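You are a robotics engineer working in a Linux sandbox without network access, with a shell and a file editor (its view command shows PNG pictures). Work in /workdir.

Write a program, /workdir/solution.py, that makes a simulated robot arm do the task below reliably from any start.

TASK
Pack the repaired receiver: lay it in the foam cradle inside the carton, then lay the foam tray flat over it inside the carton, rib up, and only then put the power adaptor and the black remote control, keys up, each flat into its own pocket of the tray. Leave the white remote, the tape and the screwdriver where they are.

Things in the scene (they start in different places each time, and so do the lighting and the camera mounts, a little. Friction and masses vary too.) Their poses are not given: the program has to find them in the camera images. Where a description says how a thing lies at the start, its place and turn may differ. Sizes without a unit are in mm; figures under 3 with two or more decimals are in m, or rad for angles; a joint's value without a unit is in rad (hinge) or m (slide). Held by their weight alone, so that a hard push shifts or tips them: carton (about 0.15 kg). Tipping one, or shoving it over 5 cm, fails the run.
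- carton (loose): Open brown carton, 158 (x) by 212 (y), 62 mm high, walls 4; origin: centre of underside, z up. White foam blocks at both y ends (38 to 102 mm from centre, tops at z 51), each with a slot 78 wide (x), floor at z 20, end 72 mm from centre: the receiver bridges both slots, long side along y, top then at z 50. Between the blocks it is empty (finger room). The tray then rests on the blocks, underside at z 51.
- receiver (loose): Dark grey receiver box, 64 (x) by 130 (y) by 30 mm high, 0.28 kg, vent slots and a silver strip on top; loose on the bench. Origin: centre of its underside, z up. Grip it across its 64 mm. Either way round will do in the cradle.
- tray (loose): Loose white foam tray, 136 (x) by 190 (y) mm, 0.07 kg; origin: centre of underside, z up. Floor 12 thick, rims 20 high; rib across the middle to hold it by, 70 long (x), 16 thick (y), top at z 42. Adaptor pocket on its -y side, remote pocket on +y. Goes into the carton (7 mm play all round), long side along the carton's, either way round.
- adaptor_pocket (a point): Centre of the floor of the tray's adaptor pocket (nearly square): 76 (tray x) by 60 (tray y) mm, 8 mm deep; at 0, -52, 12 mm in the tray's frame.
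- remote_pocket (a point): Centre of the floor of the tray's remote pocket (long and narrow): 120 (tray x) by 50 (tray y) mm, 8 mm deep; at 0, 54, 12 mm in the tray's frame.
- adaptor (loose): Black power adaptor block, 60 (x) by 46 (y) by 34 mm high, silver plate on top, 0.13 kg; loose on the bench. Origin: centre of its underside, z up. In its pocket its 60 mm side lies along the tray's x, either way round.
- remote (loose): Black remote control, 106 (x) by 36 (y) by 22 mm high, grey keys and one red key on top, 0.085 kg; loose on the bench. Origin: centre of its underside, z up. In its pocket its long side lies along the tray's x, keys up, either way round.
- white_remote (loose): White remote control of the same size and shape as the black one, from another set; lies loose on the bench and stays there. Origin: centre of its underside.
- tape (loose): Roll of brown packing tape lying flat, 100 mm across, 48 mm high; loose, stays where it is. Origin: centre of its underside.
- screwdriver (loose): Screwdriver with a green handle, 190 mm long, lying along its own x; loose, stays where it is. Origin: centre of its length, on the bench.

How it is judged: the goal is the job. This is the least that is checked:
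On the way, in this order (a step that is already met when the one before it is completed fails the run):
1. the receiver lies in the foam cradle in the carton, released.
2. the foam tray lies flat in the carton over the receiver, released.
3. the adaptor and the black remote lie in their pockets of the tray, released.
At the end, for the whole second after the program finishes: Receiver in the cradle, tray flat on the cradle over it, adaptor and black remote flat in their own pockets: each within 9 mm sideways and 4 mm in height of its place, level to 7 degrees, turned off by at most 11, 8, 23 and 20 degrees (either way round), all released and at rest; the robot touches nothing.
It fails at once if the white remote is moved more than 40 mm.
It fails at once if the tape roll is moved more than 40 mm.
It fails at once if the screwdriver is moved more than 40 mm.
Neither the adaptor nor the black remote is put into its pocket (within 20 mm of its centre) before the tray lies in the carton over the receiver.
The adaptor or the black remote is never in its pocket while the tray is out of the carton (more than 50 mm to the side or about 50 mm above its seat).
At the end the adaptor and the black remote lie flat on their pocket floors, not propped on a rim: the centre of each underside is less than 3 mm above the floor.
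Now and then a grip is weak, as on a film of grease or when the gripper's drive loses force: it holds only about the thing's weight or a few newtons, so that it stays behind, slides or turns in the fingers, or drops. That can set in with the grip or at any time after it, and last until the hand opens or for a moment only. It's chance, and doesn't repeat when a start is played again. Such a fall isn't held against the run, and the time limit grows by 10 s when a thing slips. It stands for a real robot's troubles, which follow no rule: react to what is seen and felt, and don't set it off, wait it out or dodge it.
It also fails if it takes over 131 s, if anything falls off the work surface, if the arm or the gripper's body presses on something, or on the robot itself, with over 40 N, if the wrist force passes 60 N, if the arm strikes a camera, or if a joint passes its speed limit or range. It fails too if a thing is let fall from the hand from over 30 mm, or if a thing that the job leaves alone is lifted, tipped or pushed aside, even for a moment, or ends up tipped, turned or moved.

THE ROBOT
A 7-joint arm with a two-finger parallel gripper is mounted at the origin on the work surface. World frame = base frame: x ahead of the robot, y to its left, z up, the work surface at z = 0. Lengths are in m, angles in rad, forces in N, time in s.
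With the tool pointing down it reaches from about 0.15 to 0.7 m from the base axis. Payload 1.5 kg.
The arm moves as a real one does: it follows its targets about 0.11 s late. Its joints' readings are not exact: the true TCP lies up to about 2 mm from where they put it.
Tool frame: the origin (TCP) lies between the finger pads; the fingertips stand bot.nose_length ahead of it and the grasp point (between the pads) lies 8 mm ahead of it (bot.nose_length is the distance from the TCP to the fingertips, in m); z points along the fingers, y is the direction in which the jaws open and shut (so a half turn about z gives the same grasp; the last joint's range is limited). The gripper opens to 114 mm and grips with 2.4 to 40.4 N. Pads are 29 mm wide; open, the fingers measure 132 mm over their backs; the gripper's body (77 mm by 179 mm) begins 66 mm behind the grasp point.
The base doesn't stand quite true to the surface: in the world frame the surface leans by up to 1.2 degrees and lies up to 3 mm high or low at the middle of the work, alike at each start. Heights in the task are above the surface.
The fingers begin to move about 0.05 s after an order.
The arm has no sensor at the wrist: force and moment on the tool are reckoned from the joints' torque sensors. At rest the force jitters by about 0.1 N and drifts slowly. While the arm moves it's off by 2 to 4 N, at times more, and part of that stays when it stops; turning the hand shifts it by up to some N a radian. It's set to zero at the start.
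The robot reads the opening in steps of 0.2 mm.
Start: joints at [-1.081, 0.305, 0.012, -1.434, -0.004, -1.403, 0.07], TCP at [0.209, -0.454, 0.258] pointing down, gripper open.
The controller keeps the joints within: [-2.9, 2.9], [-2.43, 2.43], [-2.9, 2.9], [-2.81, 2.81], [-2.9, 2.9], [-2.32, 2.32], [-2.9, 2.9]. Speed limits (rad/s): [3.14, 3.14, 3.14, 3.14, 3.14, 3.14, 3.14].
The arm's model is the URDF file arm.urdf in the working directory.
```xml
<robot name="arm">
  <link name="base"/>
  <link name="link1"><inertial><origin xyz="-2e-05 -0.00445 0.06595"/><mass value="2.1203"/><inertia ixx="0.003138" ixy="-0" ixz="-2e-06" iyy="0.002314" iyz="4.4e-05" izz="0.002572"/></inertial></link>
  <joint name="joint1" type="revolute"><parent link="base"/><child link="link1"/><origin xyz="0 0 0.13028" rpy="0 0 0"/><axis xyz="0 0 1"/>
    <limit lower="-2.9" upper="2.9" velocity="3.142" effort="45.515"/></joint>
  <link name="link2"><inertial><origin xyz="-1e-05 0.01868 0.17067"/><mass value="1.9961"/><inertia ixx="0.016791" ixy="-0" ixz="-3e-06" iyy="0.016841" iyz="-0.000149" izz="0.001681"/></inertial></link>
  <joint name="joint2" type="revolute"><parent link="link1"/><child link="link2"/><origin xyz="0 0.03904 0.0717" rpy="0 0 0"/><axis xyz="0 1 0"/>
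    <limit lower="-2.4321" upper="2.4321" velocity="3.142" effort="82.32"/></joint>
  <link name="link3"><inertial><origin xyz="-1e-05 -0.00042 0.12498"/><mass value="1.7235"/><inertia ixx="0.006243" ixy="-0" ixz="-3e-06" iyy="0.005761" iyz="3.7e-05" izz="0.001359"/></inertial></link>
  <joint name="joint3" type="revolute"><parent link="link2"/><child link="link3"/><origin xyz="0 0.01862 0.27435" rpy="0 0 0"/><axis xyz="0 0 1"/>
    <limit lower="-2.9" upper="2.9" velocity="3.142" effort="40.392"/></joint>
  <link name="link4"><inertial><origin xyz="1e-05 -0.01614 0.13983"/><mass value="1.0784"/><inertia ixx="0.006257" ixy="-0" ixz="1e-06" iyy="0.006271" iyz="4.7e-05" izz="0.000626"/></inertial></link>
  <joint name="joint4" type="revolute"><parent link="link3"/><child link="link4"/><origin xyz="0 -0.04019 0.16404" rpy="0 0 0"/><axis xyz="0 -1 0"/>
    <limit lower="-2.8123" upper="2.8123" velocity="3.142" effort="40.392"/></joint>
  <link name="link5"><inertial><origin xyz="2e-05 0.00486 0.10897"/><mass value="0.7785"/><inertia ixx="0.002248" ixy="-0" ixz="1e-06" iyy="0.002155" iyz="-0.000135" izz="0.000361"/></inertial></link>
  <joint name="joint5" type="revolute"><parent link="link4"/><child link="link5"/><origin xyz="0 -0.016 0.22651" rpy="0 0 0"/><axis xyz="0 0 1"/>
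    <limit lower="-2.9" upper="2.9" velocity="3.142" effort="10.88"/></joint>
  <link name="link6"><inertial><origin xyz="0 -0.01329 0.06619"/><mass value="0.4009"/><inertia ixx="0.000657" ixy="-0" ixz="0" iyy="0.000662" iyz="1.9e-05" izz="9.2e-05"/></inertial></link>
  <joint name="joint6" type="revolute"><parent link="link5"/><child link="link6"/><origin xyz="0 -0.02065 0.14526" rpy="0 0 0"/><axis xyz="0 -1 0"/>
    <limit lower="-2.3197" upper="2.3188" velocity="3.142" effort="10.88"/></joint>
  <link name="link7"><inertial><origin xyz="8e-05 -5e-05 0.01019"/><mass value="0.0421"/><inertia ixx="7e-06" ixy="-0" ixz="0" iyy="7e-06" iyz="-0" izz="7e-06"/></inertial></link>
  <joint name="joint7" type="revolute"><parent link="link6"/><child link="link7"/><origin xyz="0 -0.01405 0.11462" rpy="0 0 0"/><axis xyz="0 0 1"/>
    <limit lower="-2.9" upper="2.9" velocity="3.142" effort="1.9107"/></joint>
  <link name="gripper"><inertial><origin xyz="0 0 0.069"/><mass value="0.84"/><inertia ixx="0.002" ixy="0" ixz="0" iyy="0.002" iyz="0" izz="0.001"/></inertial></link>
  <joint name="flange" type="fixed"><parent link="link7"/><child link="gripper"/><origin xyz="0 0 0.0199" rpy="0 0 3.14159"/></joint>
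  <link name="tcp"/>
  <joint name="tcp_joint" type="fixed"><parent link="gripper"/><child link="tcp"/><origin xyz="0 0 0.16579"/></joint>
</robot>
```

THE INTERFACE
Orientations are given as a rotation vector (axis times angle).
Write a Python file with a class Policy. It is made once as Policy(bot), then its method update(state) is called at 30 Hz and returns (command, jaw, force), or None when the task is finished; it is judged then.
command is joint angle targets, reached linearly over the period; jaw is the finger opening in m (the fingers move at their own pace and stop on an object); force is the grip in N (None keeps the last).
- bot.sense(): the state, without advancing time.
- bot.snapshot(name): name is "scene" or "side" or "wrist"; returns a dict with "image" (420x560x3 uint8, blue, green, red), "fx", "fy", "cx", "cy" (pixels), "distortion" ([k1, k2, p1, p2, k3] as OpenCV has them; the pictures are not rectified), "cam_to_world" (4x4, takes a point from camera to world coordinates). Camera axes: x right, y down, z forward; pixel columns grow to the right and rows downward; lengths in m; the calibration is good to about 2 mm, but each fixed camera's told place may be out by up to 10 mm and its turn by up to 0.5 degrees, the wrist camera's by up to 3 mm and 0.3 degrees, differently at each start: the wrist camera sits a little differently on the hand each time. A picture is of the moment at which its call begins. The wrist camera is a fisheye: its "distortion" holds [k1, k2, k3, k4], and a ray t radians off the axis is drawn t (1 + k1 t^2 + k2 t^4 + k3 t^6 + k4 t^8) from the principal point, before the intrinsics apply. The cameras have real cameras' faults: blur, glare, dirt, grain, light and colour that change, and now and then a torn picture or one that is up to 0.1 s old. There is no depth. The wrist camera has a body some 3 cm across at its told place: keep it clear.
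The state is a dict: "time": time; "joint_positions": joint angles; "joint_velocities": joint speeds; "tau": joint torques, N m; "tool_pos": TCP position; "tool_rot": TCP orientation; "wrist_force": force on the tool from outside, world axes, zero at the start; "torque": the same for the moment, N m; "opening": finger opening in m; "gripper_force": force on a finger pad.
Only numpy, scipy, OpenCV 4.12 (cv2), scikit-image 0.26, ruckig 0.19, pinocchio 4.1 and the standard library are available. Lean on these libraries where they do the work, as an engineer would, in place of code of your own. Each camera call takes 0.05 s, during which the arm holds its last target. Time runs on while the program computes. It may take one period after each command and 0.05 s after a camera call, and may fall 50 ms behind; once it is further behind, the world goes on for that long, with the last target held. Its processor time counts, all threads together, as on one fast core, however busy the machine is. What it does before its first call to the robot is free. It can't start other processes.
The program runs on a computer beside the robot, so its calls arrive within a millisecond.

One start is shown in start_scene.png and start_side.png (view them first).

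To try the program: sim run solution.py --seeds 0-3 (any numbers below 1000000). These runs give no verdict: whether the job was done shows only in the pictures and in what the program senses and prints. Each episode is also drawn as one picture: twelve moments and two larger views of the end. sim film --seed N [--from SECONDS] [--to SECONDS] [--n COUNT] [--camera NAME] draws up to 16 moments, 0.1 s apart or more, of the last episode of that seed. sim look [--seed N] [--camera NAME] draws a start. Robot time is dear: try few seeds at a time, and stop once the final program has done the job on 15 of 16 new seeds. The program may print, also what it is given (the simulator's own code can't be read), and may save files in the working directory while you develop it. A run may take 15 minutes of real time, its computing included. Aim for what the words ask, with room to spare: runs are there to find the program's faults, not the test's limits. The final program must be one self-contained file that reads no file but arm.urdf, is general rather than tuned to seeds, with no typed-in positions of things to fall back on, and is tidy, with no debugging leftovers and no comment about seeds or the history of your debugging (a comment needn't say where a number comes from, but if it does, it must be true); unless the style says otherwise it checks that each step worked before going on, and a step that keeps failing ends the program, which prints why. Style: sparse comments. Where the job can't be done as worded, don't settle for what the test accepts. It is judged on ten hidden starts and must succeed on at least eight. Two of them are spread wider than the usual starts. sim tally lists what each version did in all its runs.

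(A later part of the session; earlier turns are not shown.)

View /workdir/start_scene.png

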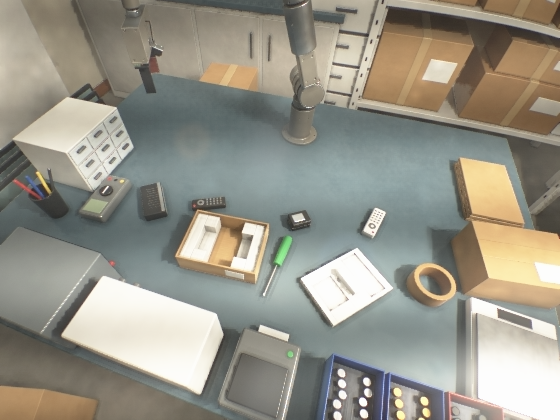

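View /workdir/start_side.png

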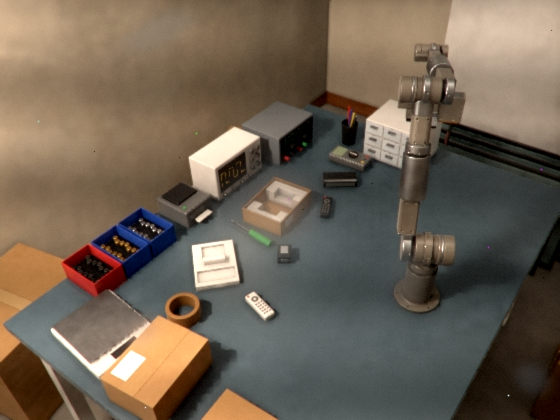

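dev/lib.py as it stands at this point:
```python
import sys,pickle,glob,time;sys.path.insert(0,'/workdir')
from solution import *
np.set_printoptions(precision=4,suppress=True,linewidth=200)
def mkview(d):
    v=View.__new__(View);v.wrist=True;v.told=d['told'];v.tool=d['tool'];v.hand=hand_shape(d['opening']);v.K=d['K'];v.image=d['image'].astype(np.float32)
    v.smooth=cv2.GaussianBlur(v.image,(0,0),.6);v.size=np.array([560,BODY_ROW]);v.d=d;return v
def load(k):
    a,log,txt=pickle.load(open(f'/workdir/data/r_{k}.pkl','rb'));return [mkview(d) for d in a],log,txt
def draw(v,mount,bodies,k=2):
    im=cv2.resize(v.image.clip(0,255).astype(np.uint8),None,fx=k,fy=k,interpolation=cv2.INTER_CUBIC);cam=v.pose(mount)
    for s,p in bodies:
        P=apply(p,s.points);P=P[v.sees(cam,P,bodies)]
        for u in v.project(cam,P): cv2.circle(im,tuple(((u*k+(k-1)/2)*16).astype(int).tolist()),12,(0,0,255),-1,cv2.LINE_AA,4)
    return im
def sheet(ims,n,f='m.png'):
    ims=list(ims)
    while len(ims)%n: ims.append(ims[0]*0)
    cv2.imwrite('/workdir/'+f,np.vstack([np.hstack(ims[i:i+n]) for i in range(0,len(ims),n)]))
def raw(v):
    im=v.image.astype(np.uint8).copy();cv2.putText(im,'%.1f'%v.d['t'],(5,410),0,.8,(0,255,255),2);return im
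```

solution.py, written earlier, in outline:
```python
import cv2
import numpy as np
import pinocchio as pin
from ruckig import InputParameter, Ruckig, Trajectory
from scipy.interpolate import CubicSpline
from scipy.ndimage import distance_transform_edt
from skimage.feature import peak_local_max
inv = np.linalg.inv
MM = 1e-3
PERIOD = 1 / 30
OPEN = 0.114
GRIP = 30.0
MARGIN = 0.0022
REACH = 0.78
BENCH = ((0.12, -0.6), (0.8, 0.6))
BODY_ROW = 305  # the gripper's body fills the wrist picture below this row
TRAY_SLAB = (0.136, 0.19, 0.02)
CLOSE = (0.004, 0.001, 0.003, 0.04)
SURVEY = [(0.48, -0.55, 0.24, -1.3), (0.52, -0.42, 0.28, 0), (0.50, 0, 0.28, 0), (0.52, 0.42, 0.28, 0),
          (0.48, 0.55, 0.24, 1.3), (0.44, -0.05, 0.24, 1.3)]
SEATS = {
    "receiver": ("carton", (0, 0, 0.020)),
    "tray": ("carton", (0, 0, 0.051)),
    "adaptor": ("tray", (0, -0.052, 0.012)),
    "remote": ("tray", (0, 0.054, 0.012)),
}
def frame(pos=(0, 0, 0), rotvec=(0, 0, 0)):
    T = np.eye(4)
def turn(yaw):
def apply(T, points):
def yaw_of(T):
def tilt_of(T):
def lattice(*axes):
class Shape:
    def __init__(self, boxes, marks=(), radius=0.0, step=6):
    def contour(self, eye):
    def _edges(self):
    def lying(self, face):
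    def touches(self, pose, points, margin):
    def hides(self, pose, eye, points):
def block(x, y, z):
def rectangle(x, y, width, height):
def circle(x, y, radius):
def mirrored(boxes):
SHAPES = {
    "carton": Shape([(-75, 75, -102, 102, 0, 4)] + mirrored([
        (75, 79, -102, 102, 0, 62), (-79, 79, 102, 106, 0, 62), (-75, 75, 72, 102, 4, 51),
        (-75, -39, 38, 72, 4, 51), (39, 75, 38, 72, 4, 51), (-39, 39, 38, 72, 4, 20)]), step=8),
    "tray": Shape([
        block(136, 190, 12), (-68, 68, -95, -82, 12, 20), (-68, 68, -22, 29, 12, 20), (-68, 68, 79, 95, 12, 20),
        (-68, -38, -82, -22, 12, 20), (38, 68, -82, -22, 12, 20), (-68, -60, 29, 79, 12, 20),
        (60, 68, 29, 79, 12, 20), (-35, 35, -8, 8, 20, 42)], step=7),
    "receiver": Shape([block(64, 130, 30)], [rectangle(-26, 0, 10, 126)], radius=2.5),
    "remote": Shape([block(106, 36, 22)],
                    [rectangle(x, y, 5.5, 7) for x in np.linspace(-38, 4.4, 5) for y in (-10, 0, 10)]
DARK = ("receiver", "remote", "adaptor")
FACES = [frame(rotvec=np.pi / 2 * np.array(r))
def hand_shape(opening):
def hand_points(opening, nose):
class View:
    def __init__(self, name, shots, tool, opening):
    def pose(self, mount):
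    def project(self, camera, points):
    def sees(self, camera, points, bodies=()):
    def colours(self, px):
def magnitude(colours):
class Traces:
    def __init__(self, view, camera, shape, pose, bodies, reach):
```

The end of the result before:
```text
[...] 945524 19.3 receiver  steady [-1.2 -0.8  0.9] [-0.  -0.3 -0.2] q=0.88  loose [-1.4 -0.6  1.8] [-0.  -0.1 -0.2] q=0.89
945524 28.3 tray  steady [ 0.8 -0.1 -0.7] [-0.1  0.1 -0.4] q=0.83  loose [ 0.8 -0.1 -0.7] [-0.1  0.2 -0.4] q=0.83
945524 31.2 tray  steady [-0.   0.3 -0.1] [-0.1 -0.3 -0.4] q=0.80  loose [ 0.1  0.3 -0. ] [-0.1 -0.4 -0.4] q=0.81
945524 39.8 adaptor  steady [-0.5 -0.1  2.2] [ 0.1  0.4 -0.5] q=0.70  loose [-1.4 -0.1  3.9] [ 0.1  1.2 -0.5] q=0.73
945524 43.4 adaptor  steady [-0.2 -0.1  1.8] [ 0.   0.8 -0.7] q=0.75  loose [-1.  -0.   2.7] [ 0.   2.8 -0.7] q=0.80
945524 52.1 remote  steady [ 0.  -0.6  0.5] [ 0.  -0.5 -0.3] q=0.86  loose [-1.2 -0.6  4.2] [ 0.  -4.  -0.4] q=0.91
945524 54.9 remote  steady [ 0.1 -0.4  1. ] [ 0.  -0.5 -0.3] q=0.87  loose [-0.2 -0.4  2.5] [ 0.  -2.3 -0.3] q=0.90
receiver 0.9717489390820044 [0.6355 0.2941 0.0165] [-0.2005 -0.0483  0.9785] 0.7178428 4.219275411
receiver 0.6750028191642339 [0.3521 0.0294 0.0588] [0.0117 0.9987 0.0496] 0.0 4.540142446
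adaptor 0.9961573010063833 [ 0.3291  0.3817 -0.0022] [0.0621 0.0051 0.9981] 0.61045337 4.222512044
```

```bash
cd /workdir/dev; cat > t10.py <<'E'
from lib import *
import solution as S, os;os.chdir('/workdir')
class B: nose_length=.019
class Q(Policy):
    def note(s,what,name,old,new,q):
        d=inv(old)@new;s.r[what]=np.r_[d[:3,3]*1e3,np.degrees(cv2.Rodrigues(d[:3,:3])[0].ravel()),q]
C=[]
for k in sys.argv[1:]:
    V,log,txt=load(k);g=None
    for i,v in enumerate(V):
        m=[t for tt,t in txt if abs(tt-v.d['t'])<.01 and 'steady' in t]
        if not m: g=None;continue
        n=m[0].split()[1]
        if g is None:
            g=inv(v.d['poses'][n])@raised(v.tool,-.014)
            if tilt_of(g@DOWN)>.1: g=None;continue
            g=frame((0,0,dict(receiver=.0245,tray=.0425).get(n,.0305)),(0,0,np.round(yaw_of(g)/np.pi*2)*np.pi/2))@DOWN
        C.append((n,g,v))
P=Q(B)
def run(dz,pitch):
    R={}
    for n,g,v in C:
        P.mount=v.d['mount'];P.r={};P.in_hand(n,g@frame((0,0,dz),(0,pitch,0)),v);R.setdefault(n,[]).append(np.r_[P.r['loose'][[0,2,4]],P.r['loose'][6]-P.r['steady'][6]])
    for n,r in R.items(): print(' ',n,np.mean(r,0)[:3].round(1),np.std(r,0)[:3].round(1),np.sort(np.array(r)[:,3]).round(2))
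base=[v.smooth.copy() for n,g,v in C]
for gam in(1,1.6,2.2):
    for (n,g,v),b in zip(C,base): v.smooth=cv2.GaussianBlur(255*(v.image/255)**gam,(0,0),.6)
    print(gam);run(0,0)
for (n,g,v),b in zip(C,base): v.smooth=b
for a in((.005,0),(.01,0),(0,.15),(0,-.15),(0,.35)): print(a);run(*a)
E
OPENBLAS_NUM_THREADS=1 python3 t10.py 926867 931658 945008 945524
```

```text
1
  receiver [-1.6  1.  -3.3] [1.1 1.5 3.3] [0.01 0.01 0.02 0.02 0.03 0.03 0.06 0.08 0.11]
  tray [ 0.6  0.4 -0.6] [0.8 1.3 1.5] [0.   0.   0.   0.   0.01 0.01 0.01 0.03 0.03]
  adaptor [-0.6  3.6  1.1] [0.9 2.3 2.3] [0.02 0.03 0.04 0.04 0.04 0.05 0.06 0.14]
  remote [-1.2  3.3 -1.9] [0.5 1.  1.2] [-0.    0.    0.01  0.02  0.03  0.03  0.04  0.05  0.05]
1.6
  receiver [-1.4  1.5 -2.4] [1.  2.5 2.9] [0.   0.01 0.02 0.03 0.03 0.03 0.04 0.09 0.12]
  tray [ 0.6  0.5 -0.8] [0.8 1.3 1.3] [-0.    0.    0.01  0.01  0.01  0.01  0.01  0.02  0.03]
  adaptor [-0.7  3.8  0.9] [1.  1.9 1.9] [0.02 0.03 0.04 0.04 0.04 0.05 0.06 0.14]
  remote [-1.1  3.2 -2. ] [0.6 1.3 1.5] [0.   0.   0.01 0.02 0.02 0.03 0.04 0.04 0.04]
2.2
  receiver [-1.4  1.5 -2.5] [1.  2.5 2.8] [0.   0.01 0.02 0.02 0.03 0.03 0.07 0.09 0.13]
  tray [ 0.6  0.5 -1. ] [0.9 1.3 1.4] [0.   0.   0.   0.01 0.01 0.01 0.01 0.02 0.02]
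  adaptor [-0.6  3.5  1.3] [1.  2.2 2.2] [0.03 0.03 0.04 0.04 0.04 0.05 0.05 0.13]
  remote [-1.1  3.  -1.8] [0.6 1.1 1.4] [-0.    0.    0.01  0.01  0.02  0.03  0.03  0.04  0.04]
(0.005, 0)
  receiver [-2.   4.5 -3.3] [1.2 2.5 2.7] [0.08 0.12 0.12 0.12 0.12 0.13 0.13 0.14 0.17]
  tray [ 0.5  4.9 -0.7] [0.8 1.3 1.4] [0.01 0.01 0.01 0.01 0.01 0.01 0.01 0.04 0.04]
  adaptor [-0.7  8.  -0.3] [1.  2.6 5.3] [0.1  0.11 0.13 0.15 0.2  0.23 0.24 0.34]
  remote [-1.4  8.4 -2. ] [0.5 0.9 1.2] [0.04 0.07 0.07 0.08 0.09 0.1  0.1  0.37 0.39]
(0.01, 0)
  receiver [-2.2  9.  -3.5] [1.3 3.  2.8] [0.06 0.1  0.11 0.12 0.12 0.12 0.14 0.16 0.17]
  tray [ 0.6  9.3 -0.8] [0.8 0.9 1.6] [0.03 0.1  0.13 0.15 0.16 0.17 0.18 0.21 0.24]
  adaptor [-0.2 13.1  1.2] [0.7 2.  2.1] [0.13 0.17 0.24 0.27 0.28 0.29 0.31 0.39]
  remote [-1.4 13.  -1.8] [0.6 0.9 1.3] [0.32 0.34 0.34 0.36 0.38 0.4  0.41 0.41 0.48]
(0, 0.15)
  receiver [-1.8  2.8  5.2] [1.  3.2 4. ] [0.02 0.03 0.04 0.04 0.06 0.06 0.07 0.09 0.09]
  tray [ 0.6 -0.1  7.9] [0.9 1.3 1.4] [0.11 0.13 0.13 0.14 0.17 0.19 0.19 0.21 0.27]
  adaptor [-1.   3.2  5.1] [ 0.6  2.2 14.2] [0.08 0.09 0.09 0.1  0.14 0.14 0.15 0.17]
  remote [-1.2  3.4  6.6] [0.6 1.3 1.3] [0.11 0.13 0.14 0.15 0.19 0.23 0.24 0.25 0.27]
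(0, -0.15)
  receiver [ -1.7   1.5 -12.9] [0.9 2.6 3.2] [0.13 0.16 0.16 0.17 0.19 0.19 0.2  0.2  0.26]
  tray [ 0.6  0.4 -9.2] [0.8 1.2 1.4] [0.17 0.18 0.23 0.25 0.26 0.26 0.28 0.29 0.31]
  adaptor [-0.7  3.7 -7.6] [1.1 1.8 2.1] [0.05 0.06 0.07 0.09 0.11 0.11 0.13 0.16]
  remote [ -1.3   3.6 -10.8] [0.4 1.  1.3] [0.23 0.24 0.27 0.27 0.28 0.28 0.29 0.3  0.35]
(0, 0.35)
  receiver [-1.8  1.6 14.6] [0.9 2.7 3.4] [0.15 0.15 0.16 0.16 0.16 0.19 0.2  0.21 0.26]
  tray [ 0.6  0.4 19.4] [0.9 1.3 1.4] [0.31 0.33 0.37 0.38 0.38 0.4  0.4  0.42 0.42]
  adaptor [-0.8  3.  16.7] [ 1.1  2.  13.3] [-0.01  0.12  0.12  0.13  0.13  0.19  0.24  0.25]
  remote [-1.3  3.7 17.6] [0.5 1.2 1.5] [0.13 0.19 0.23 0.24 0.26 0.26 0.27 0.28 0.3 ]
```

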